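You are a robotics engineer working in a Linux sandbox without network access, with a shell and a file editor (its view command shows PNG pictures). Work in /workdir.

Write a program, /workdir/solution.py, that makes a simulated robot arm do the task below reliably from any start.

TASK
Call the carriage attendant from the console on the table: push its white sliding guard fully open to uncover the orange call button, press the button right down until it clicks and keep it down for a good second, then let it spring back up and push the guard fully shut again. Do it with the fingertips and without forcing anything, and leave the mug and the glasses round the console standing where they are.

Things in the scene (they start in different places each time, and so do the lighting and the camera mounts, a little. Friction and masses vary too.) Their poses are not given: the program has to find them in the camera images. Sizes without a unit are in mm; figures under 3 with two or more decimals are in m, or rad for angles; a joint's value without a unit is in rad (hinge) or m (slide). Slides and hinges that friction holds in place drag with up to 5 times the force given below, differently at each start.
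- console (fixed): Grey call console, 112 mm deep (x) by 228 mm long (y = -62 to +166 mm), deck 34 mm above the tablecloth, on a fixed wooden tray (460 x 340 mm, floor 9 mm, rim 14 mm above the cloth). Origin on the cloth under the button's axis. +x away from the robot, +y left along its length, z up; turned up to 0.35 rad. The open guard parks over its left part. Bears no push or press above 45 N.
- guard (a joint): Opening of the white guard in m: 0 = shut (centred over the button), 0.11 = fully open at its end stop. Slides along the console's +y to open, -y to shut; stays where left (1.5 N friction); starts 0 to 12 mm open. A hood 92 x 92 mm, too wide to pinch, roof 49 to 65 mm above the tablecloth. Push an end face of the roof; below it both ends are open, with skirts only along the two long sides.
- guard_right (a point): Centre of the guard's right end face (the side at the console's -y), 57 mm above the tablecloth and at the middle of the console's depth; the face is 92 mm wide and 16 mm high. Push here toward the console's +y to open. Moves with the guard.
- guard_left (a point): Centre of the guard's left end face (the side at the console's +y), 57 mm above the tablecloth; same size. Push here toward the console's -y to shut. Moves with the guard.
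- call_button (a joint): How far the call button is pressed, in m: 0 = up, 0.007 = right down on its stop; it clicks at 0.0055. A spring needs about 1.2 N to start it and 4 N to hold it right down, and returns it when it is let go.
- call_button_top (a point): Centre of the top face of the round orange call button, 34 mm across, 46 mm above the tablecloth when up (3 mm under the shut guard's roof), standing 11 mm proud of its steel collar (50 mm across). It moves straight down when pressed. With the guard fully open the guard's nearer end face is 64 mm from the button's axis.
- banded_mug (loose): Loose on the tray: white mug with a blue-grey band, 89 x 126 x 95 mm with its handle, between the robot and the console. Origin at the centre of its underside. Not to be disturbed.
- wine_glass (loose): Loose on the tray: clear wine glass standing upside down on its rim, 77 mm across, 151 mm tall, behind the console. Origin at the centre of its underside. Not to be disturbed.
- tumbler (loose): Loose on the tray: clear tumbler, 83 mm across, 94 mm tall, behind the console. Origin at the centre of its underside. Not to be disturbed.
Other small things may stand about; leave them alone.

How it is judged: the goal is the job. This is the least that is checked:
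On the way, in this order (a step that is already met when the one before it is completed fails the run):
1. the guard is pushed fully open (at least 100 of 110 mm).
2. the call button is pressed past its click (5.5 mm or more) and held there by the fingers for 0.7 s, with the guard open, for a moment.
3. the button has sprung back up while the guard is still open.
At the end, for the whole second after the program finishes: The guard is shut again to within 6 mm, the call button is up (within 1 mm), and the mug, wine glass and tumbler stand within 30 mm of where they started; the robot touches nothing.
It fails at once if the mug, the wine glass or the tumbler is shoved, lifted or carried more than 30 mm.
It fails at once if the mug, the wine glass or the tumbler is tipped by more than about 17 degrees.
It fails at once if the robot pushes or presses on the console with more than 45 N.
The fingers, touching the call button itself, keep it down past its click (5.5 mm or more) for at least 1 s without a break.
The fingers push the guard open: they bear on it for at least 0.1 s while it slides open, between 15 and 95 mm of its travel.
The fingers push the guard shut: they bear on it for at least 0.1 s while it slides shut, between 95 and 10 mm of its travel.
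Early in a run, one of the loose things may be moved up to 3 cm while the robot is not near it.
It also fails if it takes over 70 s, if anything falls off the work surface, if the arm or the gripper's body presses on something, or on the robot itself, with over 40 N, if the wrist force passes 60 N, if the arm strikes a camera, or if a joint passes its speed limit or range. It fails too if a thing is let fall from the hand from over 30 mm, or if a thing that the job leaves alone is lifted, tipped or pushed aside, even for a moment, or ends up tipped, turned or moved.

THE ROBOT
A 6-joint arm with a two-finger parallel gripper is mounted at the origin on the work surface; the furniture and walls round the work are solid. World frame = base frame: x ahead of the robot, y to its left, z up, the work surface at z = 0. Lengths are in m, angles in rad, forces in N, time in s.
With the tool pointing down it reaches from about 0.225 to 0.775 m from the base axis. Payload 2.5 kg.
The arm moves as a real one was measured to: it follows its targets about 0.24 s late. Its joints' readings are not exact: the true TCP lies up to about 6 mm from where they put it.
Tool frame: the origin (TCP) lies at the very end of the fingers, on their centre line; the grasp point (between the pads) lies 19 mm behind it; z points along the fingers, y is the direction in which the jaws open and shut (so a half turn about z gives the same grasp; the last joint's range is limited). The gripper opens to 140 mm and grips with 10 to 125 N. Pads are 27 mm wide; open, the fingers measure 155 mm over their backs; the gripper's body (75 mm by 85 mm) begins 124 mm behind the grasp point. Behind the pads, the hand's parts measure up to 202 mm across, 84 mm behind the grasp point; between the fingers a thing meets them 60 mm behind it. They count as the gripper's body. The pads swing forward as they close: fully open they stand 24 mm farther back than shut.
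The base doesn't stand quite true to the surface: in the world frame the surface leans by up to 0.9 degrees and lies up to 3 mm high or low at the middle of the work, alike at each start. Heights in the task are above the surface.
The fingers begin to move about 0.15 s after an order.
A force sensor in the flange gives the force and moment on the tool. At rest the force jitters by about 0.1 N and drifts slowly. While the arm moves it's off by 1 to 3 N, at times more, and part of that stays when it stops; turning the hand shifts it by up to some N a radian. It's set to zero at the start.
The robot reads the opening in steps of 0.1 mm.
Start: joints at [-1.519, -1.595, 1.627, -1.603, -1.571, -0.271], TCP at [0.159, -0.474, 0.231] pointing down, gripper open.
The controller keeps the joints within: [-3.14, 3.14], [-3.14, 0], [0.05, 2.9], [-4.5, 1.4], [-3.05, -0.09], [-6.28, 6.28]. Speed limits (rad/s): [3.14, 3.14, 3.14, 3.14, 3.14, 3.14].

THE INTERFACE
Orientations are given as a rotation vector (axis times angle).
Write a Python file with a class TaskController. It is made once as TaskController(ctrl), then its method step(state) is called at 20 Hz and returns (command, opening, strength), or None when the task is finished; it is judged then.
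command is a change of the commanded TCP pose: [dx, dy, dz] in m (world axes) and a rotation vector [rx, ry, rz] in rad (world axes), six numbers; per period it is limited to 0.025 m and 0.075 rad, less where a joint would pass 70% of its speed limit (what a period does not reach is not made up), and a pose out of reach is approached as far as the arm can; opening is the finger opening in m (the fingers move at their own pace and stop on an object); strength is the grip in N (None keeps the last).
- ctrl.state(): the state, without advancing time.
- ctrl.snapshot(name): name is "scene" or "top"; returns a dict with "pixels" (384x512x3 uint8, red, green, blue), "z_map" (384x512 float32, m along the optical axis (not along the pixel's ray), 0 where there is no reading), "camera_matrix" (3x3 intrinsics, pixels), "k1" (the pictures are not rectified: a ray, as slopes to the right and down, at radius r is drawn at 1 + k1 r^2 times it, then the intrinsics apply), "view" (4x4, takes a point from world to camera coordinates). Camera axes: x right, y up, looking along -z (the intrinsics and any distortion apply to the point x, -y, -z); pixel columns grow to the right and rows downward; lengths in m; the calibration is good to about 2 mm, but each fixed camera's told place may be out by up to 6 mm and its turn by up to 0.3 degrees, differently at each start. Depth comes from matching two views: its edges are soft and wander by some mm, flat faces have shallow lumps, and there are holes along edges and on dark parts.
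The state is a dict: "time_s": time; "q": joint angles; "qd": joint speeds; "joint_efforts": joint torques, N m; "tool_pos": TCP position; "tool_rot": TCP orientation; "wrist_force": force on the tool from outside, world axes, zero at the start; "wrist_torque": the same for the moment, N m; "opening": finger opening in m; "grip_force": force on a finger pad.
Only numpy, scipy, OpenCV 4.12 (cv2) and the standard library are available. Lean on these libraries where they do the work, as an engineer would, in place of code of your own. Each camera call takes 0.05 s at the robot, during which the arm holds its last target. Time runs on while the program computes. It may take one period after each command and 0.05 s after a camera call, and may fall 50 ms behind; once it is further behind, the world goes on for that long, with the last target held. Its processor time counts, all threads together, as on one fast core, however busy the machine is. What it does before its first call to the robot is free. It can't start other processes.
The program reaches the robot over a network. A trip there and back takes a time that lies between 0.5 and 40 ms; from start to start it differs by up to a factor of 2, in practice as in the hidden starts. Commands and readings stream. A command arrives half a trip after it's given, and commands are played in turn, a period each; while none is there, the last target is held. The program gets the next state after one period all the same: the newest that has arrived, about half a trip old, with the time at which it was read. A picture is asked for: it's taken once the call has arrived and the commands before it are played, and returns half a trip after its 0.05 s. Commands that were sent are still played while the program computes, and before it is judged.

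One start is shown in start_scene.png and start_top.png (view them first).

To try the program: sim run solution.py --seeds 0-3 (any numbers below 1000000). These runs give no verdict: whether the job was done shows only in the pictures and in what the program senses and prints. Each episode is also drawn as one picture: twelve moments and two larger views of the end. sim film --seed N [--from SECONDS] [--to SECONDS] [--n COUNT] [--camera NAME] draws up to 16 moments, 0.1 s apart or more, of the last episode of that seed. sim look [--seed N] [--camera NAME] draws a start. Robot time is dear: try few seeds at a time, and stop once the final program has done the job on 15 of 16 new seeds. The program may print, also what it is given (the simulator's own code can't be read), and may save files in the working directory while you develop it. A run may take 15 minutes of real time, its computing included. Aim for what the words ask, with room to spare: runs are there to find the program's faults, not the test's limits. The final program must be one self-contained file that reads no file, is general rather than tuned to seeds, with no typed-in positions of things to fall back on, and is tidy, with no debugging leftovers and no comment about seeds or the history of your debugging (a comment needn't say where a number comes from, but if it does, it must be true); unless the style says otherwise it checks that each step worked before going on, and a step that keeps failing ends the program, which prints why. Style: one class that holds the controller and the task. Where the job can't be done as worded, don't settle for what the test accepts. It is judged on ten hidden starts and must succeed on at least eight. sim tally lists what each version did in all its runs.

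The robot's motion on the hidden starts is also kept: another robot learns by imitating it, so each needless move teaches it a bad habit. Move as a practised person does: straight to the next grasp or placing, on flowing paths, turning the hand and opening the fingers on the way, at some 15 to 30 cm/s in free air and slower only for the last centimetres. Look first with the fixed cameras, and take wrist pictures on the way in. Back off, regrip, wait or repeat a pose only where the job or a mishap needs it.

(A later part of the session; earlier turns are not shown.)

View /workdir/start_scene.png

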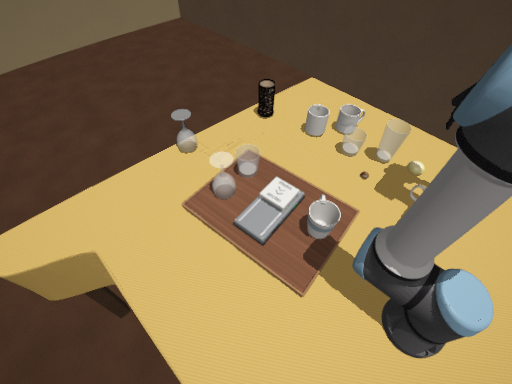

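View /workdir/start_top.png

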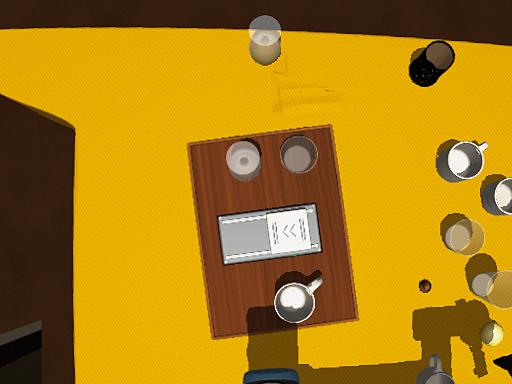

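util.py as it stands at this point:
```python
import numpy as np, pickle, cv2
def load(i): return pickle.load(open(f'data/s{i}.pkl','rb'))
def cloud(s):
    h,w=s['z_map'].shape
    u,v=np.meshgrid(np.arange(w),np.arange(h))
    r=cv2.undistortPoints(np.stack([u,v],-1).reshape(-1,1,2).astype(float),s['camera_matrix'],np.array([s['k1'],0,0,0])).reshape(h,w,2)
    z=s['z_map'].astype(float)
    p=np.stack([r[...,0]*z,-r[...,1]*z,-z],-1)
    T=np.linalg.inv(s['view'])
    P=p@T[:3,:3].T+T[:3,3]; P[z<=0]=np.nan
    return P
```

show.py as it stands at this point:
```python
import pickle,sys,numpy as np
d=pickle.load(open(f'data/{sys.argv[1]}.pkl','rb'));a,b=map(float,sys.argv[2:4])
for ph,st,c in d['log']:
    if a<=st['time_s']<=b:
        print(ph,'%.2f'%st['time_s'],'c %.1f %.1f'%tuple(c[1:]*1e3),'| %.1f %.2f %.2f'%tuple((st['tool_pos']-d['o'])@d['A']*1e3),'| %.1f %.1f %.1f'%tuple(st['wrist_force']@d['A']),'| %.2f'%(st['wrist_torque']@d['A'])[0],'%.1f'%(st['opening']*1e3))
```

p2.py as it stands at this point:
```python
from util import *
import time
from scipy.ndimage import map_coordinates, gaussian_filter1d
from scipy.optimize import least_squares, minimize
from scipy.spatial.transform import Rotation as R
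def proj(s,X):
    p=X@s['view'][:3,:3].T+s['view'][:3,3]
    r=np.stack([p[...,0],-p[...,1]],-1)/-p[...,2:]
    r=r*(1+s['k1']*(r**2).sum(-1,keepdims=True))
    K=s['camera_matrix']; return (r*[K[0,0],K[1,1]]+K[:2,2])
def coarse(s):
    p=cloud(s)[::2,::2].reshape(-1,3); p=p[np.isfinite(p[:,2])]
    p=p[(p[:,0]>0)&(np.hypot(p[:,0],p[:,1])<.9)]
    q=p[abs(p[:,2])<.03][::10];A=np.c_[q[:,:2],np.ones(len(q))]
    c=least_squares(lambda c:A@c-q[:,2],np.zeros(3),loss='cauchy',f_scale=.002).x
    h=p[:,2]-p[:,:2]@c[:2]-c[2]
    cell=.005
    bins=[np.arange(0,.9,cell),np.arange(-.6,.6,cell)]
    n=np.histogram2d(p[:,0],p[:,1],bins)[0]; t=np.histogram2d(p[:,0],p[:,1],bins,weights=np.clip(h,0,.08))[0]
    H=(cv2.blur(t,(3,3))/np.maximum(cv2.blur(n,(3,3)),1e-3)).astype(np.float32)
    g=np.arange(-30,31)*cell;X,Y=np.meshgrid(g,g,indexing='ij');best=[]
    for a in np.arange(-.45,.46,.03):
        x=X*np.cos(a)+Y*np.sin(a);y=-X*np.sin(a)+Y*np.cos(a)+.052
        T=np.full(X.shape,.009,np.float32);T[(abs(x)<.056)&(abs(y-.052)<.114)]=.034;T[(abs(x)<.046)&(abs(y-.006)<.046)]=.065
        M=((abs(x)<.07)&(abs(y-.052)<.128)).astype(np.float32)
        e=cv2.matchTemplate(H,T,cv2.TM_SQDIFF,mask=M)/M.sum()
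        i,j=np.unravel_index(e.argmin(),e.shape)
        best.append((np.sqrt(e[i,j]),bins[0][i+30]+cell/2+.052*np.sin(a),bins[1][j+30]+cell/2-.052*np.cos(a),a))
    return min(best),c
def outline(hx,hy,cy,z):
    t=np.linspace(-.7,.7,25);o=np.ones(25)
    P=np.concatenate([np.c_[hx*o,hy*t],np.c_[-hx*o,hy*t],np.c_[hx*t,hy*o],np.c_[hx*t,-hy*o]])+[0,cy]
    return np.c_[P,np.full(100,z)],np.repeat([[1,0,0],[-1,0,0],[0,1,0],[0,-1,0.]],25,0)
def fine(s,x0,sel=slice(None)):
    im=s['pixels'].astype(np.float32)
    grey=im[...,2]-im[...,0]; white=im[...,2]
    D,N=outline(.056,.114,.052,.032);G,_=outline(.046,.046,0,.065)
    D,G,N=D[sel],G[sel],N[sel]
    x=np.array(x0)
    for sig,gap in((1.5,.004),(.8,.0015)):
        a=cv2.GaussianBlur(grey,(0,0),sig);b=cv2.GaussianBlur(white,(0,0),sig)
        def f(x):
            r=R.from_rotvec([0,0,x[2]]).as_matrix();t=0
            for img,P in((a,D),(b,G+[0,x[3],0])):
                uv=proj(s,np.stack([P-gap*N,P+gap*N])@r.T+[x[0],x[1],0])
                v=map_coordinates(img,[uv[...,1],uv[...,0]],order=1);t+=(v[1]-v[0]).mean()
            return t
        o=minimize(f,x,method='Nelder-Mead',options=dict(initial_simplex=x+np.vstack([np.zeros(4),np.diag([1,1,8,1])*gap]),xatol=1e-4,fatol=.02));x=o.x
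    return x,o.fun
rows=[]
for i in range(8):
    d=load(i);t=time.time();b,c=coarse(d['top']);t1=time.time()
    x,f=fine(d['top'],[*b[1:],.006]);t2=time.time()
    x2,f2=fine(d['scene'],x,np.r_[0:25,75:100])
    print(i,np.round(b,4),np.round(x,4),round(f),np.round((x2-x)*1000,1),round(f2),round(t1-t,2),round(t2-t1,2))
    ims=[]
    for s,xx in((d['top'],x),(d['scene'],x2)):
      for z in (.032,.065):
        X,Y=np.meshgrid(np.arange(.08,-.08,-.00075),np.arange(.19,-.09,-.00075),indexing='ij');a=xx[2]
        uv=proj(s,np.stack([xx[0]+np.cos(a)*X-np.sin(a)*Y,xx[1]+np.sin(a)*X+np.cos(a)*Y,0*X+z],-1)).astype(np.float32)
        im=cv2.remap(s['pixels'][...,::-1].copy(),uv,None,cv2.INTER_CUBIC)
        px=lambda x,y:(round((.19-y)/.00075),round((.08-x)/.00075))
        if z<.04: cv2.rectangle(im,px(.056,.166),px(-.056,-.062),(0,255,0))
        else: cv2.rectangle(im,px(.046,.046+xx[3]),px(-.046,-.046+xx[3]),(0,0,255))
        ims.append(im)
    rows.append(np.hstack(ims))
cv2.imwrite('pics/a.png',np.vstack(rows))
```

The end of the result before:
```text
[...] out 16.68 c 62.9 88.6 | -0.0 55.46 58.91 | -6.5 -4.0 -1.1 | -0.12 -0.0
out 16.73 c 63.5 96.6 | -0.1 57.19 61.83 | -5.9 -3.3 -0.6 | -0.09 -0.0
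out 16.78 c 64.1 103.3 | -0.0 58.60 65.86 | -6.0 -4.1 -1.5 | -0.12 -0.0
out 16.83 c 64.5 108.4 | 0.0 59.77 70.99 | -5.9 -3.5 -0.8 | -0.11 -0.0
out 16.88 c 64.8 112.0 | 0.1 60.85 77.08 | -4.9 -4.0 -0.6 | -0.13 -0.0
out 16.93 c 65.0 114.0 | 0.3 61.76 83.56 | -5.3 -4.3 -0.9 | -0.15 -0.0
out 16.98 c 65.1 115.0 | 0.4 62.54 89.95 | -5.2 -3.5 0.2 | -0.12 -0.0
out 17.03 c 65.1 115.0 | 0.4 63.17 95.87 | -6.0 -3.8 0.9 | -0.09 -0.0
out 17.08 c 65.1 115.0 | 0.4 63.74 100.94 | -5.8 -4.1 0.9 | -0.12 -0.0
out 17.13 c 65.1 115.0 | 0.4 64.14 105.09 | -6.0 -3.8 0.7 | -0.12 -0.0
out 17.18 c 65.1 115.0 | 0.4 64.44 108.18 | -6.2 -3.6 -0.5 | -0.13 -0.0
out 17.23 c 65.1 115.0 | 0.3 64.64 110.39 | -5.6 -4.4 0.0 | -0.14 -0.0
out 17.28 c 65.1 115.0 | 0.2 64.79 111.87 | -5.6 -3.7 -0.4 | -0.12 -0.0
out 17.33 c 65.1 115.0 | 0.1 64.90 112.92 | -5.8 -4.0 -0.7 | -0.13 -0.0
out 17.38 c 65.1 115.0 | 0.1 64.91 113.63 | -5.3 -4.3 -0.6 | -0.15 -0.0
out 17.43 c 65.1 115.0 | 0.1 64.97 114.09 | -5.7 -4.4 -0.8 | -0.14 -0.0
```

```bash
cd /workdir; cat > solution.py <<'E'
"""Call the attendant: slide the guard open, hold the button down, slide the guard shut.

The top camera finds the console. The shut fingertips then do the work, and every
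touch refines the console's position, so that each hard stop is met at a creep.
Units are m, rad, N and s. Positions are in the console's frame unless noted:
origin on the cloth under the button, +y the way the guard opens, z up.
"""
import cv2
import numpy as np
from scipy.ndimage import map_coordinates
from scipy.optimize import least_squares, minimize
from scipy.spatial.transform import Rotation

# The console
TRAY_Z = 0.009
DECK_Z = 0.034
DECK_HALF = (0.056, 0.114)
DECK_MID_Y = 0.052
ROOF_Z = 0.065
GUARD_HALF = 0.046
GUARD_TRAVEL = 0.110
GUARD_AJAR = 0.006          # middle of the range of openings at the start
BUTTON_UP_Z = 0.046
BUTTON_DOWN_Z = 0.039

# The robot
PERIOD = 0.05
REACH = 0.85                # radius searched for the console
FINGER_HALF = 0.0075        # TCP to the back of a shut fingertip
SENSOR_LEVER = 0.33         # force sensor to fingertips
GRIP = 25.0

# Motion
PUSH_Z = 0.056              # fingertips overlap the guard's roof and clear the button
CLEAR_Z = 0.087             # fingertips clear the guard
ACCEL = 0.7
FREE_SPEED = 0.28
NEAR_SPEED = 0.15
SLIDE_SPEED = 0.12
TOUCH_SPEED = 0.05
RELEASE_SPEED = 0.035
SEEK_SPEED = 0.012
GUARD_CREEP = 0.007
BUTTON_CREEP = 0.0035

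# How far out the console's y may be: when seen, when touched, when a stop is felt
SEEN_SLACK = 0.020
TOUCHED_SLACK = 0.004
STOPPED_SLACK = 0.002
HEIGHT_SLACK = 0.010

# Forces
TOUCH_FORCE = 0.7           # least drag or spring force that counts as contact
GUARD_STOP_FORCE = 1.5      # on top of the sliding drag
JAM_FORCE = 18.0
SPRING_START_FORCE = 1.2
BUTTON_STOP_FORCE = 6.5
HOLD_FORCE = 8.0

HOLD_TIME = 1.2
ATTEMPTS = 3


class TaskController:
    """Stages are generators: they yield commands and return None, or what went wrong."""

    def __init__(self, ctrl):
        self.ctrl = ctrl
        self.state = None
        self.origin = np.zeros(3)       # the console's frame in the world
        self.axes = np.eye(3)
        self.slack = SEEN_SLACK
        self.seen_opening = None        # of the guard, until it is first pushed
        self.push_z = PUSH_Z
        self.push_sign = 0              # direction along y of the push under way
        self.world_target = None        # commanded TCP position
        self.speed = 0.0                # commanded TCP speed
        self.trace = []                 # states since the stage began
        self.task = self._run()

    def step(self, state):
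        self.state = state
        self.trace.append(state)
        if self.world_target is None:
            self.world_target = np.array(state["tool_pos"], float)
        command = next(self.task, None)
        return None if command is None else (command, 0.0, GRIP)

    # ---------------------------------------------------------------- task

    def _run(self):
        if not any(self._locate_console() for _ in range(ATTEMPTS)):
            print("Giving up: the console was not found in the top camera's picture.")
            return
        for stage in (self._open_guard, self._press_button, self._shut_guard):
            for _ in range(ATTEMPTS):
                self.trace = [self.state]
                fault = yield from stage()
                if fault is None:
                    break
                print(f"Attempt failed: {fault}.")
                yield from self._withdraw()
            else:
                print(f"Giving up: {fault}.")
                return
        yield from self._withdraw()
        print("Done: the button was held down and released, and the guard is shut.")

    def _open_guard(self):
        """Arc down beside the guard's right face and push it to the open stop."""
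        opening, self.seen_opening = self.seen_opening, None
        shut_y = -GUARD_HALF - FINGER_HALF
        face_y = shut_y + (opening or 0.0)
        start_y = face_y - SEEN_SLACK - 0.002
        self.push_sign = 1
        yield from self._move(
            [(start_y, self._target()[2], FREE_SPEED, np.inf),
             (start_y, self.push_z, NEAR_SPEED, 0.006),
             (face_y + SEEN_SLACK, self.push_z, TOUCH_SPEED, 0),
             (face_y + GUARD_TRAVEL / 2, self.push_z, SLIDE_SPEED, 0)],
            end_speed=SLIDE_SPEED, turn=self._turn_to_console())

        # The drag steps up where the fingers met the guard.
        y, z, side, _ = self._felt()
        low = z < self.push_z + 0.02
        y, side = y[low], side[low]
        k = min(range(1, len(y)),
                key=lambda k: k * side[:k].var() + (len(y) - k) * side[k:].var())
        unloaded = np.median(side[:k])
        if opening is not None and np.median(side[k:]) - unloaded > TOUCH_FORCE:
            self.origin += self.axes[:, 1] * ((y[k - 1] + y[k]) / 2 - face_y)
            self.slack = TOUCHED_SLACK
        return (yield from self._slide_to_stop(shut_y + GUARD_TRAVEL, unloaded))

    def _press_button(self):
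        """Press the button onto its stop, hold it there and let it up again."""
        self.push_sign = 0
        yield from self._move(
            [(0, max(self._target()[2], PUSH_Z + 0.006), NEAR_SPEED, 0.02),
             (0, BUTTON_UP_Z + 0.006, TOUCH_SPEED, 0)], end_speed=SEEK_SPEED)
        unloaded = np.median(self._felt(6)[3])

        speed = SEEK_SPEED
        while self.state["wrist_force"][2] - unloaded < BUTTON_STOP_FORCE:
            if self._tip()[2] < BUTTON_DOWN_Z - HEIGHT_SLACK:
                return "the button's stop was not felt"
            if self._felt(3)[3].mean() - unloaded > SPRING_START_FORCE:
                speed = BUTTON_CREEP
            yield self._command(self._target() - [0, 0, speed * PERIOD])
        self.origin[2] += self._tip()[2] - BUTTON_DOWN_Z
        self.push_z = PUSH_Z

        # The target runs ahead of the arm: take that lead back, then hold by force.
        hold = np.array([0, 0, BUTTON_DOWN_Z - 0.0002])
        periods = round(HOLD_TIME / PERIOD)
        for _ in range(periods):
            yield self._command(hold)
            hold[2] += 6e-6 * (self.state["wrist_force"][2] - unloaded - HOLD_FORCE)
        _, z, _, up = self._felt(periods)
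        if z.max() > BUTTON_DOWN_Z + 0.001 or np.median(up) - unloaded < HOLD_FORCE / 2:
            return "the button was not held on its stop"

        # A button that springs back bears on the fingertips as they rise.
        self.trace = [self.state]
        yield from self._move([(0, BUTTON_UP_Z + 0.016, RELEASE_SPEED, 0)],
                              end_speed=RELEASE_SPEED)
        _, z, _, up = self._felt()
        rising = up[(z > BUTTON_DOWN_Z + 0.002) & (z < BUTTON_UP_Z - 0.0005)]
        if not rising.size or rising.mean() - min(unloaded, up[-2:].mean()) < TOUCH_FORCE:
            return "the button was not felt to spring back"
        return None

    def _shut_guard(self):
        """Hop over the open guard and push its left face back to the shut stop."""
        shut_y = GUARD_HALF + FINGER_HALF
        face_y = shut_y + GUARD_TRAVEL
        start_y = face_y + 0.014
        self.push_sign = -1
        yield from self._move(
            [(self._target()[1], CLEAR_Z, FREE_SPEED, 0.05),
             (start_y, CLEAR_Z, FREE_SPEED, 0.03),
             (start_y, self.push_z, NEAR_SPEED, 0.008),
             (face_y - 0.003, self.push_z, TOUCH_SPEED, 0)], end_speed=TOUCH_SPEED)
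        unloaded = np.median(self._felt(5)[2])
        return (yield from self._slide_to_stop(shut_y, unloaded))

    def _slide_to_stop(self, stop_y, unloaded):
        """Push the guard on until its end stop is felt, due when the TCP is at stop_y."""
        sign = self.push_sign
        end = "open" if sign > 0 else "shut"
        tolerance = self.slack + 0.002

        def push(periods=1):
            return sign * (np.median(self._felt(periods)[2]) - unloaded)

        def beyond():
            return sign * (self._tip()[1] - stop_y)

        for command in self._move([(stop_y - sign * self.slack, self.push_z, SLIDE_SPEED, 0)],
                                  end_speed=GUARD_CREEP):
            yield command
            if push() > JAM_FORCE:
                return f"the guard jammed on its way {end}"
        limit = min(push(5) + GUARD_STOP_FORCE, JAM_FORCE)
        while push() < limit:
            if beyond() > tolerance:
                self.push_z -= 0.002    # the fingertips may have slipped over the roof
                return f"the guard's {end} stop was not felt"
            yield self._command(self._target() + [0, sign * GUARD_CREEP * PERIOD, 0])
        if beyond() < -tolerance:
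            return f"the guard stuck short of its {end} stop"
        self.origin += self.axes[:, 1] * sign * beyond()
        self.slack = STOPPED_SLACK
        self.speed = 0.0
        return None

    def _withdraw(self):
        """Ease off whatever the fingertips bear on and rise clear of the guard."""
        _, y, z = self._tip()
        y -= self.push_sign * 0.012
        self.speed = 0.0
        yield from self._move([(y, z, NEAR_SPEED, 0.01), (y, CLEAR_Z, NEAR_SPEED, 0)])

    # -------------------------------------------------------------- motion

    def _tip(self):
        return (self.state["tool_pos"] - self.origin) @ self.axes

    def _target(self):
        return (self.world_target - self.origin) @ self.axes

    def _felt(self, periods=0):
        """TCP y, TCP z, push along +y and upward force, over the last periods (0: all).

        The push comes from the wrist moment, which is far steadier than the force.
        """
        position, moment, force = (np.array([state[key] for state in self.trace[-periods:]])
                                   for key in ("tool_pos", "wrist_torque", "wrist_force"))
        tip = (position - self.origin) @ self.axes
        return tip[:, 1], tip[:, 2], -moment @ self.axes[:, 0] / SENSOR_LEVER, force[:, 2]

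    def _turn_to_console(self):
        """Turn that lays the hand's wide side along the console, away from the glassware."""
        jaws = Rotation.from_rotvec(self.state["tool_rot"]).apply([0, 1, 0]) @ self.axes
        turn = np.arctan2(jaws[0], jaws[1])
        swing = (np.arctan2(self.origin[1], self.origin[0])
                 - np.arctan2(self.world_target[1], self.world_target[0]))
        return turn + np.pi * round((swing - turn) / np.pi)

    def _command(self, point, turn=0.0):
        shift = self.origin + self.axes @ point - self.world_target
        self.world_target = self.world_target + shift
        self.speed = np.linalg.norm(shift) / PERIOD
        return np.r_[shift, 0.0, 0.0, turn]

    def _move(self, legs, end_speed=0.0, turn=0.0):
        """Flow through the legs from the present speed, turning the hand on the way."""
        points, speed = self._rounded_path(legs)
        chords = np.diff(points, axis=0)
        length = np.linalg.norm(chords, axis=1)
        bend = np.linalg.norm(np.diff(chords / length[:, None], axis=0), axis=1)
        radius = (length[:-1] + length[1:]) / 2 / (bend + 1e-9)
        speed[1:-1] = np.minimum(speed[1:-1], np.sqrt(ACCEL * radius))
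        speed[0], speed[-1] = self.speed, end_speed
        for i in range(len(length)):
            speed[i + 1] = min(speed[i + 1], np.sqrt(speed[i] ** 2 + 2 * ACCEL * length[i]))
        for i in reversed(range(len(length))):
            speed[i] = min(speed[i], np.sqrt(speed[i + 1] ** 2 + 2 * ACCEL * length[i]))
        times = np.r_[0, np.cumsum(2 * length / (speed[:-1] + speed[1:]))]

        share = np.linspace(0, 1, int(np.ceil(times[-1] / PERIOD)) + 1)
        turned = turn * (1 - np.cos(np.pi * np.minimum(share / 0.55, 1))) / 2
        for time, step in zip(share[1:] * times[-1], np.diff(turned)):
            yield self._command([np.interp(time, times, axis) for axis in points.T], step)

    def _rounded_path(self, legs):
        """Points and speed limits along legs of (y, z, speed, rounding of the corner)."""
        corners = [np.array([0.0, y, z]) for y, z, _, _ in legs]
        t = np.linspace(0, 1, 41)[1:, None]
        points, limits = [self._target()], [0.0]

        def towards(start, goal, distance, share):
            return start + (goal - start) * min(share, distance / (np.linalg.norm(goal - start) + 1e-9))

        for (_, _, speed, rounding), corner, after in zip(legs, corners, corners[1:] + corners[-1:]):
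            enter = towards(corner, points[-1], rounding, 1.0)
            leave = towards(corner, after, rounding, 0.75)
            points.extend((1 - t) * points[-1] + t * enter)
            points.extend((1 - t) ** 2 * enter + 2 * t * (1 - t) * corner + t ** 2 * leave)
            limits.extend([speed] * 2 * len(t))
        points = np.array(points)
        distinct = np.r_[True, np.linalg.norm(np.diff(points, axis=0), axis=1) > 1e-7]
        return points[distinct], np.array(limits)[distinct]

    # -------------------------------------------------------------- vision

    def _locate_console(self):
        """Set the console's frame and the guard's opening from the top camera, if seen."""
        shot = self.ctrl.snapshot("top")
        misfit, *rough = self._match_heights(self._world_points(shot))
        contrast, (x, y, yaw, opening) = self._fit_edges(shot, [*rough, GUARD_AJAR])
        if misfit > 0.015 or contrast < 25 or abs(opening - GUARD_AJAR) > 0.01:
            return False
        self.origin = np.array([x, y, 0.0])
        self.axes = Rotation.from_euler("z", yaw).as_matrix()
        self.seen_opening = opening
        return True

    @staticmethod
    def _match_heights(points):
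        """RMS misfit and rough world x, y, yaw of the console's shape in a point cloud."""
        points = points[(points[:, 0] > 0) & (np.hypot(*points[:, :2].T) < REACH)]
        cloth = points[abs(points[:, 2]) < 0.03][::10]
        plane = least_squares(lambda p: cloth[:, :2] @ p[:2] + p[2] - cloth[:, 2],
                              np.zeros(3), loss="cauchy", f_scale=0.002).x
        height = np.clip(points[:, 2] - points[:, :2] @ plane[:2] - plane[2], 0, 0.08)

        cell, half, border = 0.005, 30, 0.014
        edges = [np.arange(0, REACH, cell), np.arange(-REACH, REACH, cell)]
        total, count = (cv2.blur(np.histogram2d(*points[:, :2].T, edges, weights=w)[0], (3, 3))
                        for w in (height, None))
        relief = (total / np.maximum(count, 1e-3)).astype(np.float32)

        u, v = np.mgrid[-half:half + 1, -half:half + 1] * cell
        matches = []
        for yaw in np.linspace(-0.4, 0.4, 21):
            cos, sin = np.cos(yaw), np.sin(yaw)
            x, y = u * cos + v * sin, v * cos - u * sin
            off_deck = np.maximum(abs(x) - DECK_HALF[0], abs(y) - DECK_HALF[1])
            on_roof = np.maximum(abs(x), abs(y + DECK_MID_Y - GUARD_AJAR)) < GUARD_HALF
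            model = np.select([on_roof, off_deck < 0], [ROOF_Z, DECK_Z], TRAY_Z)
            mask = (off_deck < border).astype(np.float32)
            error = cv2.matchTemplate(relief, model.astype(np.float32), cv2.TM_SQDIFF, mask=mask)
            least, _, (j, i), _ = cv2.minMaxLoc(error)
            matches.append((np.sqrt(least / mask.sum()),
                            edges[0][i + half] + cell / 2 + DECK_MID_Y * sin,
                            edges[1][j + half] + cell / 2 - DECK_MID_Y * cos, yaw))
        return min(matches)

    def _fit_edges(self, shot, pose):
        """Refine (x, y, yaw, opening) on colour edges; return their contrast and the pose."""
        red, _, blue = cv2.split(shot["pixels"].astype(np.float32))
        normals = np.repeat([[1, 0, 0], [-1, 0, 0], [0, 1, 0], [0, -1, 0]], 25, axis=0)
        square = normals + normals[:, [1, 0, 2]] * np.tile(np.linspace(-0.8, 0.8, 25), 4)[:, None]
        deck = square * [*DECK_HALF, 0] + [0, DECK_MID_Y, DECK_Z]
        roof = square * GUARD_HALF + [0, 0, ROOF_Z]

        def cost(pose, images, gap):
            x, y, yaw, opening = pose
            axes = Rotation.from_euler("z", yaw).as_matrix()
            total = 0.0
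            for image, outline in zip(images, (deck, roof + [0, opening, 0])):
                sides = np.stack([outline - gap * normals, outline + gap * normals])
                pixels = self._project(shot, sides @ axes.T + [x, y, 0])
                inside, outside = map_coordinates(image, pixels, order=1)
                total += (outside - inside).mean()
            return total

        # The grey deck is less red than the tray; the white roof is brighter than the deck.
        for blur, gap in ((1.5, 0.004), (0.8, 0.0015)):
            images = [cv2.GaussianBlur(image, (0, 0), blur) for image in (blue - red, blue)]
            simplex = pose + gap * np.vstack([np.zeros(4), np.diag([1, 1, 8, 1])])
            fit = minimize(cost, pose, (images, gap), method="Nelder-Mead",
                           options={"initial_simplex": simplex, "xatol": 1e-4, "fatol": 0.02})
            pose = fit.x
        return -fit.fun, pose

    @staticmethod
    def _world_points(shot):
        """World points of every second depth pixel that has a reading."""
        rows, columns = 2 * np.array(np.nonzero(shot["z_map"][::2, ::2] > 0))
        rays = cv2.undistortPoints(np.c_[columns, rows].astype(float)[:, None], shot["camera_matrix"],
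                                   np.array([shot["k1"], 0, 0, 0]))[:, 0]
        local = np.c_[rays, np.ones(len(rays))] * [1, -1, -1] * shot["z_map"][rows, columns, None]
        return (local - shot["view"][:3, 3]) @ shot["view"][:3, :3]

    @staticmethod
    def _project(shot, points):
        """Pixel rows and columns of world points."""
        local = points @ shot["view"][:3, :3].T + shot["view"][:3, 3]
        right, down = -local[..., 0] / local[..., 2], local[..., 1] / local[..., 2]
        gain = 1 + shot["k1"] * (right ** 2 + down ** 2)
        matrix = shot["camera_matrix"]
        return [matrix[1, 1] * gain * down + matrix[1, 2], matrix[0, 0] * gain * right + matrix[0, 2]]
E
cat > tail.py <<'E'

import pickle
_Base=TaskController
class TaskController(_Base):
    def __init__(s,c):
        super().__init__(c); s.log=[]; s.ph='look'; s.o=None; s.pics={}; s.notes=[]
    def _fit_edges(s,shot,pose):
        r=super()._fit_edges(shot,pose); s.pics['top']=shot; s.notes.append('contrast %.0f pose %s'%(r[0],np.round(r[1],4))); return r
    def _open_guard(s):
        s.ph='open'
        if s.o is None: s.o=s.origin.copy(); s.last=s.o.copy()
        return super()._open_guard()
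    def _press_button(s):
        s.ph='press'; r=yield from super()._press_button()
        _,z,_,up=s._felt(); s.notes.append('spring %.1f'%(up[(z>.041)&(z<.0455)].mean()-up[-2:].mean())); return r
    def _shut_guard(s): s.ph='shut'; return super()._shut_guard()
    def step(s,st):
        r=super().step(st)
        s.log.append((s.ph,st,(s.world_target-s.o)@s.axes))
        if (s.last!=s.origin).any():
            s.notes.append('%s@%.1f %+.1f'%(s.ph,st['time_s'],((s.origin-s.last)@s.axes).sum()*1e3)); s.last=s.origin.copy()
        if r is None:
            s.pics['end']=s.ctrl.snapshot('scene');s.pics['endtop']=s.ctrl.snapshot('top')
            n='e%d'%(s.o[0]*1e5);pickle.dump(dict(log=s.log,o=s.o,A=s.axes,pics=s.pics),open(f'data/{n}.pkl','wb'));print(n,' | '.join(s.notes))
        return r
E
cat solution.py tail.py > dev.py
python3 - <<'E'
from util import *
import solution,time
for i in range(8):
    d=load(i);t=solution.TaskController(None);t0=time.time()
    m=t._match_heights(t._world_points(d['top']));print(np.round(m,4),t._fit_edges(d['top'],[*m[1:],.006]),round(time.time()-t0,2))
E
sim run dev.py --seeds 0-3
```

```text
[ 0.0094  0.5511 -0.0769 -0.32  ] (np.float64(87.65065002441406), array([ 0.54754582, -0.07857736, -0.33657771,  0.01050839])) 0.11
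[0.0096 0.5289 0.0231 0.32  ] (np.float64(77.59695434570312), array([0.5283107 , 0.02952039, 0.32069229, 0.00112984])) 0.1
[ 0.0094  0.5111 -0.0669 -0.32  ] (np.float64(86.1555404663086), array([ 0.51113701, -0.0723737 , -0.28402477,  0.01090145])) 0.1
[ 0.0087  0.4917 -0.0943  0.08  ] (np.float64(66.67476654052734), array([ 0.48628215, -0.08915079,  0.05020285,  0.00133855])) 0.1
[ 0.0089  0.5711 -0.0369 -0.32  ] (np.float64(80.28177642822266), array([ 0.56889404, -0.04170616, -0.28847369,  0.01208285])) 0.1
[ 0.0089  0.5613  0.0009 -0.12  ] (np.float64(79.10397338867188), array([ 5.60674470e-01,  3.47669951e-04, -1.42293541e-01,  4.69583228e-03])) 0.1
[ 0.0088  0.5333 -0.0743 -0.08  ] (np.float64(65.53155517578125), array([ 5.35361935e-01, -7.09311260e-02, -7.92140083e-02, -3.89217825e-05])) 0.1
[ 0.009   0.5472  0.0165 -0.2   ] (np.float64(81.19148254394531), array([ 0.54476468,  0.01398168, -0.18677536,  0.01191835])) 0.1
seed 0: ran (15.02 s, 0.07 s of it while the program computed)
  peaks (forces smoothed over 0.04 s; joint_speed as a share of its limit): {'wrist_N': 10.95, 'joint_speed': 0.19}
  printed:
    Done: the button was held down and released, and the guard is shut.
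    e54754 contrast 88 pose [ 0.5475 -0.0786 -0.3366  0.0105] | open@3.8 -4.7 | press@5.2 +0.7 | press@7.8 +0.2 | spring 2.2 | shut@13.0 -0.8
seed 1: ran (15.32 s, 0.07 s of it while the program computed)
  peaks (forces smoothed over 0.04 s; joint_speed as a share of its limit): {'wrist_N': 11.88, 'joint_speed': 0.21}
  printed:
    Done: the button was held down and released, and the guard is shut.
    e52831 contrast 78 pose [0.5283 0.0295 0.3207 0.0011] | open@4.1 -9.7 | press@5.5 -0.4 | press@8.1 +1.1 | spring 2.8 | shut@13.3 -0.9
seed 2: ran (15.22 s, 0.07 s of it while the program computed)
  peaks (forces smoothed over 0.04 s; joint_speed as a share of its limit): {'wrist_N': 13.93, 'joint_speed': 0.2}
  printed:
    Done: the button was held down and released, and the guard is shut.
    e51113 contrast 86 pose [ 0.5111 -0.0724 -0.284   0.0109] | open@3.8 -6.8 | press@5.3 +1.0 | press@7.9 +0.1 | spring 2.5 | shut@13.2 -1.3
seed 3: ran (15.02 s, 0.07 s of it while the program computed)
  peaks (forces smoothed over 0.04 s; joint_speed as a share of its limit): {'wrist_N': 12.35, 'joint_speed': 0.2}
  printed:
    Done: the button was held down and released, and the guard is shut.
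    e48628 contrast 67 pose [ 0.4863 -0.0892  0.0502  0.0013] | open@3.7 +2.7 | press@5.1 -0.6 | press@7.8 +0.1 | spring 2.2 | shut@13.0 -0.9
seed 0 drawn, picture: /workdir/pics/film_14_0.png
seed 1 drawn, picture: /workdir/pics/film_14_1.png
seed 2 drawn, picture: /workdir/pics/film_14_2.png
seed 3 drawn, picture: /workdir/pics/film_14_3.png
4 run
```

View /workdir/pics/film_14_1.png

```bash
cd /workdir; python3 show.py e52831 2.8 20 | awk 'NR%2'; sim film --seed 1 --from 3.4 --to 13.6 --n 9 --camera scene
```

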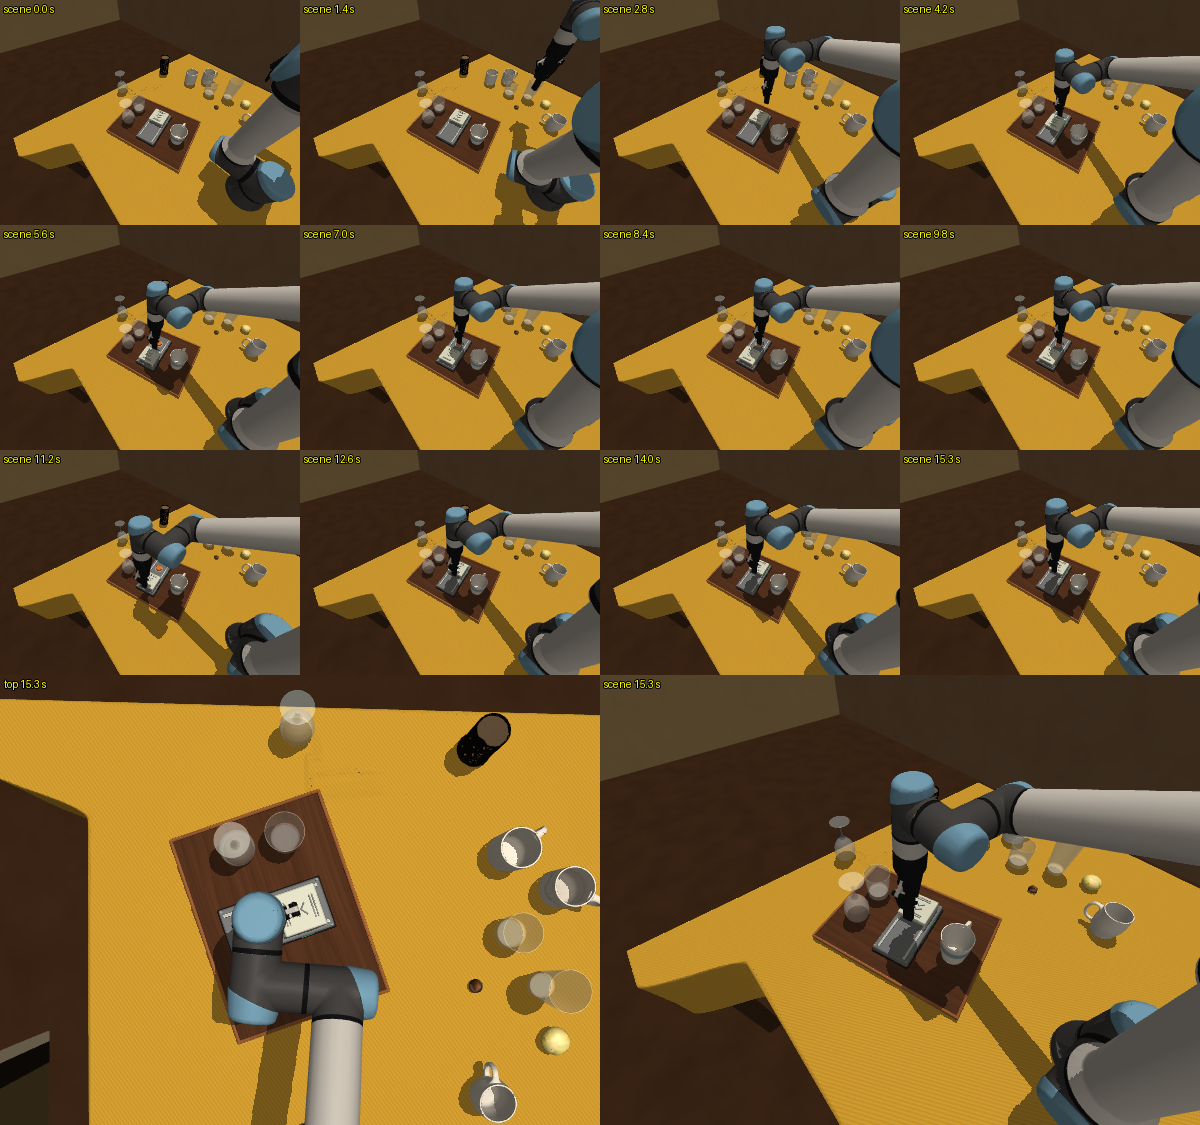

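```text
open 2.83 c -74.4 67.7 | -6.2 -78.83 113.61 | 3.9 7.3 0.4 | 0.09 0.0
open 2.93 c -73.7 58.8 | -2.6 -76.56 97.39 | 3.1 7.2 1.2 | 0.06 0.0
open 3.03 c -68.7 56.0 | -0.9 -75.44 82.42 | 4.3 6.7 -0.3 | 0.04 0.0
open 3.13 c -63.5 56.0 | -0.4 -74.23 70.47 | 3.1 6.7 0.4 | -0.00 0.0
open 3.23 c -58.6 56.0 | -0.2 -71.50 62.98 | 4.0 6.4 -0.8 | 0.02 0.0
open 3.33 c -53.6 56.0 | -0.1 -67.51 59.15 | 2.9 6.7 -0.4 | 0.03 0.0
open 3.43 c -48.6 56.0 | -0.0 -62.96 57.42 | 3.6 6.4 0.3 | 0.04 0.0
open 3.53 c -43.7 56.0 | 0.2 -59.03 57.07 | 2.4 1.8 3.5 | -1.58 -0.0
open 3.63 c -38.7 56.0 | 0.3 -54.20 56.82 | 3.2 1.2 3.5 | -1.57 -0.0
open 3.73 c -33.7 56.0 | 0.3 -49.28 56.68 | 3.5 1.6 3.8 | -1.58 -0.0
open 3.83 c -26.9 56.0 | 0.3 -44.33 56.62 | 3.4 1.6 3.7 | -1.58 -0.0
open 3.93 c -15.3 56.0 | 0.4 -39.30 56.61 | 3.7 1.6 3.9 | -1.60 -0.0
open 4.03 c -3.3 56.0 | 0.4 -33.12 56.63 | 4.0 1.6 3.9 | -1.66 -0.0
open 4.13 c 8.1 56.0 | 0.5 -24.55 56.61 | 3.9 0.9 4.4 | -1.67 -0.0
open 4.23 c 19.1 56.0 | 0.5 -14.27 56.61 | 4.2 0.6 4.1 | -1.67 -0.0
open 4.33 c 30.0 56.0 | 0.6 -3.35 56.64 | 4.1 1.1 4.7 | -1.65 -0.0
open 4.43 c 39.2 56.0 | 0.7 7.65 56.68 | 4.9 1.0 4.3 | -1.66 -0.0
open 4.53 c 42.8 56.0 | 0.8 18.57 56.68 | 5.6 1.5 4.2 | -1.64 -0.0
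open 4.63 c 43.5 56.0 | 0.8 28.39 56.67 | 6.9 1.6 3.6 | -1.57 -0.0
open 4.73 c 44.2 56.0 | 0.8 35.32 56.70 | 6.9 1.9 3.4 | -1.52 -0.0
open 4.83 c 44.9 56.0 | 0.8 39.24 56.67 | 7.0 1.8 3.3 | -1.52 -0.0
open 4.93 c 45.6 56.0 | 0.8 41.50 56.64 | 6.6 1.7 2.7 | -1.51 -0.0
open 5.03 c 46.3 56.0 | 0.7 42.85 56.64 | 6.9 1.5 2.9 | -1.53 -0.0
open 5.13 c 47.0 56.0 | 0.7 43.87 56.60 | 7.5 1.8 3.1 | -1.52 -0.0
open 5.23 c 47.7 56.0 | 0.7 44.69 56.62 | 7.4 2.4 3.1 | -1.52 -0.0
open 5.33 c 48.4 56.0 | 0.7 45.46 56.61 | 7.0 2.2 2.9 | -1.52 -0.0
open 5.43 c 49.1 56.0 | 0.7 46.16 56.62 | 7.1 1.4 3.0 | -1.53 -0.0
press 5.53 c 45.8 56.3 | 0.7 46.51 56.68 | 7.7 -2.2 1.9 | -2.82 -0.0
press 5.63 c 36.1 57.3 | 0.7 46.58 56.71 | 8.0 -3.4 0.4 | -3.30 -0.0
press 5.73 c 21.8 58.8 | 0.5 45.84 56.69 | 4.0 7.0 0.9 | -0.03 -0.0
press 5.83 c 7.4 60.2 | 0.0 41.07 56.83 | 3.7 7.8 -0.0 | 0.13 -0.0
press 5.93 c -4.9 59.7 | 0.1 31.49 57.81 | 3.6 7.6 -0.3 | 0.10 -0.0
press 6.03 c -9.9 55.9 | 0.2 19.47 58.90 | 3.3 6.6 1.1 | 0.04 -0.0
press 6.13 c -10.1 52.0 | 0.3 7.44 59.17 | 3.9 7.1 0.0 | -0.04 -0.0
press 6.23 c -10.1 50.8 | 0.3 -1.25 57.58 | 3.7 7.3 0.2 | -0.04 -0.0
press 6.33 c -10.1 49.6 | 0.1 -5.97 54.91 | 3.2 7.3 -0.2 | -0.01 -0.0
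press 6.43 c -10.1 48.4 | 0.0 -8.27 52.82 | 4.1 7.6 0.3 | 0.02 -0.0
press 6.53 c -10.1 47.2 | -0.0 -9.30 51.13 | 3.8 7.0 0.1 | 0.03 -0.0
press 6.63 c -10.1 46.0 | 0.0 -9.75 49.72 | 4.0 7.0 0.4 | 0.04 -0.0
press 6.73 c -10.1 44.8 | -0.0 -9.97 48.42 | 3.2 6.8 0.6 | 0.03 -0.0
press 6.83 c -10.1 43.6 | 0.0 -10.04 47.20 | 3.6 7.5 1.0 | 0.12 0.0
press 6.93 c -10.1 42.8 | 0.0 -10.05 46.03 | 3.2 7.7 1.8 | 0.22 0.0
press 7.03 c -10.1 42.5 | 0.0 -10.08 44.84 | 3.4 7.3 2.2 | 0.27 0.0
press 7.13 c -10.1 42.1 | 0.1 -10.07 43.92 | 2.6 7.6 3.1 | 0.31 0.0
press 7.23 c -10.1 41.8 | 0.0 -10.09 43.22 | 2.5 7.3 3.0 | 0.36 0.0
press 7.33 c -10.1 41.4 | 0.0 -10.11 42.71 | 2.3 7.8 3.3 | 0.37 0.0
press 7.43 c -10.1 41.1 | 0.0 -10.07 42.33 | 2.4 7.8 3.8 | 0.38 0.0
press 7.53 c -10.1 40.7 | 0.0 -10.05 41.93 | 2.0 7.9 3.3 | 0.39 0.0
press 7.63 c -10.1 40.4 | 0.1 -10.06 41.57 | 2.4 8.0 3.7 | 0.42 0.0
press 7.73 c -10.1 40.0 | 0.1 -10.07 41.25 | 2.5 8.0 4.2 | 0.45 0.0
press 7.83 c -10.1 39.7 | 0.1 -10.07 40.87 | 2.3 7.9 4.3 | 0.45 0.0
press 7.93 c -10.1 39.3 | 0.1 -10.05 40.55 | 2.4 7.7 4.5 | 0.47 0.0
press 8.03 c -10.1 39.0 | 0.1 -10.07 40.19 | 2.4 7.6 4.6 | 0.48 0.0
press 8.13 c -10.1 39.9 | 0.1 -10.09 40.02 | 0.2 9.1 10.7 | 0.90 0.0
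press 8.23 c -10.1 39.9 | 0.1 -10.08 40.02 | -0.0 9.3 11.0 | 0.95 0.0
press 8.33 c -10.1 40.0 | 0.1 -10.08 40.06 | 0.9 8.5 8.3 | 0.75 0.0
press 8.43 c -10.1 39.9 | 0.1 -10.07 40.13 | 1.6 8.5 6.4 | 0.62 0.0
press 8.53 c -10.1 39.9 | 0.1 -10.06 40.16 | 1.8 8.0 5.9 | 0.56 0.0
press 8.63 c -10.1 39.9 | 0.1 -10.08 40.17 | 1.8 8.1 5.7 | 0.53 0.0
press 8.73 c -10.1 39.8 | 0.1 -10.06 40.14 | 2.0 8.0 5.5 | 0.53 0.0
press 8.83 c -10.1 39.8 | 0.1 -10.05 40.16 | 1.7 8.3 6.1 | 0.55 0.0
press 8.93 c -10.1 39.8 | 0.1 -10.04 40.11 | 1.5 8.2 6.2 | 0.58 0.0
press 9.03 c -10.1 39.8 | 0.1 -10.08 40.13 | 1.7 8.0 6.6 | 0.61 0.0
press 9.13 c -10.1 39.8 | 0.1 -10.09 40.13 | 1.3 8.4 6.8 | 0.63 0.0
press 9.23 c -10.1 39.7 | 0.1 -10.06 40.13 | 1.3 8.6 7.3 | 0.67 0.0
press 9.33 c -10.1 42.3 | 0.1 -10.09 40.15 | 1.2 8.5 7.6 | 0.68 0.0
press 9.43 c -10.1 45.8 | 0.1 -10.08 40.24 | 2.4 7.9 4.3 | 0.47 0.0
press 9.53 c -10.1 49.2 | 0.0 -10.05 41.29 | 2.1 8.1 3.4 | 0.43 0.0
press 9.63 c -10.1 52.7 | 0.0 -10.06 43.62 | 2.5 7.8 2.2 | 0.35 0.0
press 9.73 c -10.1 56.2 | -0.0 -10.08 46.44 | 2.9 7.5 1.3 | 0.27 0.0
press 9.83 c -10.1 59.6 | 0.0 -10.12 49.58 | 3.5 6.6 -0.4 | 0.04 0.0
press 9.93 c -10.1 63.1 | 0.0 -10.14 52.97 | 3.7 6.9 -0.6 | 0.04 0.0
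shut 10.03 c -9.1 69.6 | 0.0 -10.16 56.36 | 3.7 6.6 -0.3 | 0.05 0.0
shut 10.13 c -2.7 78.6 | -0.0 -10.06 59.94 | 3.7 6.4 -0.3 | 0.02 0.0
shut 10.23 c 11.2 85.1 | -0.0 -9.22 64.99 | 3.3 6.2 -0.2 | -0.02 0.0
shut 10.33 c 33.0 88.0 | 0.0 -5.60 71.66 | 3.8 5.5 -0.7 | -0.06 0.0
shut 10.43 c 59.8 88.1 | 0.2 3.17 78.30 | 3.7 5.7 0.8 | -0.11 0.0
shut 10.53 c 86.9 88.1 | 0.4 18.48 83.12 | 3.2 5.4 -0.5 | -0.06 0.0
shut 10.63 c 114.0 88.1 | 0.7 39.40 85.80 | 3.4 6.0 -0.4 | -0.02 0.0
shut 10.73 c 137.4 88.1 | 1.0 63.57 87.12 | 3.1 6.2 -0.2 | -0.01 0.0
shut 10.83 c 154.0 85.5 | 1.2 89.11 87.76 | 3.0 7.7 0.2 | 0.06 0.0
shut 10.93 c 163.4 78.7 | 1.2 113.51 87.80 | 3.8 7.0 1.0 | 0.12 0.0
shut 11.03 c 167.2 67.9 | 1.0 133.92 86.52 | 3.0 7.1 1.1 | 0.15 0.0
shut 11.13 c 166.0 59.8 | 0.7 148.93 82.42 | 3.3 7.3 0.6 | 0.15 0.0
shut 11.23 c 160.2 57.1 | 0.5 158.27 75.32 | 3.4 7.4 0.5 | 0.13 0.0
shut 11.33 c 155.2 57.1 | 0.2 162.26 67.76 | 3.7 7.9 0.5 | 0.14 0.0
shut 11.43 c 150.4 57.1 | 0.0 161.59 62.36 | 2.9 7.0 -0.4 | 0.10 0.0
shut 11.53 c 142.2 57.1 | 0.0 158.54 59.52 | 3.5 6.6 0.1 | 0.05 0.0
shut 11.63 c 130.5 57.1 | 0.0 154.26 58.18 | 3.0 7.5 0.0 | 0.09 0.0
shut 11.73 c 118.7 57.1 | 0.1 148.52 57.68 | 2.4 12.3 3.5 | 1.76 -0.0
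shut 11.83 c 106.9 57.1 | 0.1 139.80 57.39 | 1.7 12.0 4.8 | 1.75 -0.0
shut 11.93 c 95.2 57.1 | 0.1 129.44 57.24 | 1.3 12.0 4.3 | 1.74 -0.0
shut 12.03 c 83.4 57.1 | 0.0 118.33 57.10 | 1.0 11.8 3.5 | 1.75 -0.0
shut 12.13 c 71.6 57.1 | -0.1 106.86 57.02 | -0.0 12.4 2.7 | 1.75 -0.0
shut 12.23 c 59.8 57.1 | -0.2 95.26 56.90 | -0.9 13.2 2.9 | 1.75 -0.0
shut 12.33 c 49.5 57.1 | -0.3 83.49 56.85 | -0.7 11.6 2.0 | 1.77 -0.0
shut 12.43 c 45.4 57.1 | -0.3 71.84 56.75 | -1.6 11.5 1.4 | 1.75 -0.0
shut 12.53 c 44.7 57.1 | -0.4 61.23 56.66 | -1.2 11.7 0.4 | 1.68 -0.0
shut 12.63 c 44.0 57.1 | -0.5 53.70 56.66 | -1.0 11.9 0.4 | 1.62 -0.0
shut 12.73 c 43.3 57.1 | -0.6 49.27 56.60 | -0.7 11.6 -0.3 | 1.62 -0.0
shut 12.83 c 42.6 57.1 | -0.6 46.80 56.56 | 0.0 11.5 -1.4 | 1.64 -0.0
shut 12.93 c 41.9 57.1 | -0.7 45.37 56.56 | 0.1 12.1 -1.5 | 1.63 -0.0
shut 13.03 c 41.2 57.1 | -0.6 44.27 56.59 | -0.2 11.7 -1.1 | 1.63 -0.0
shut 13.13 c 40.5 57.1 | -0.7 43.45 56.58 | -0.3 11.7 -1.1 | 1.64 -0.0
shut 13.23 c 39.8 57.1 | -0.7 42.69 56.54 | -0.4 11.9 -1.4 | 1.64 -0.0
shut 13.33 c 42.9 57.0 | -0.7 42.28 56.54 | -0.6 16.1 0.4 | 2.95 -0.0
shut 13.43 c 50.5 58.1 | -0.6 42.21 56.53 | -0.9 17.5 1.6 | 3.49 -0.0
shut 13.53 c 54.2 63.8 | -0.6 42.98 56.61 | 2.8 7.7 -0.7 | 0.31 -0.0
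shut 13.63 c 54.4 75.6 | -0.1 46.10 57.74 | 3.4 6.2 -0.7 | 0.04 -0.0
shut 13.73 c 54.4 85.0 | -0.1 49.97 61.10 | 3.5 7.0 -1.0 | 0.08 -0.0
shut 13.83 c 54.4 88.1 | -0.0 52.28 68.13 | 3.7 6.6 -1.0 | 0.06 -0.0
picture: /workdir/pics/part_0_1.png
```

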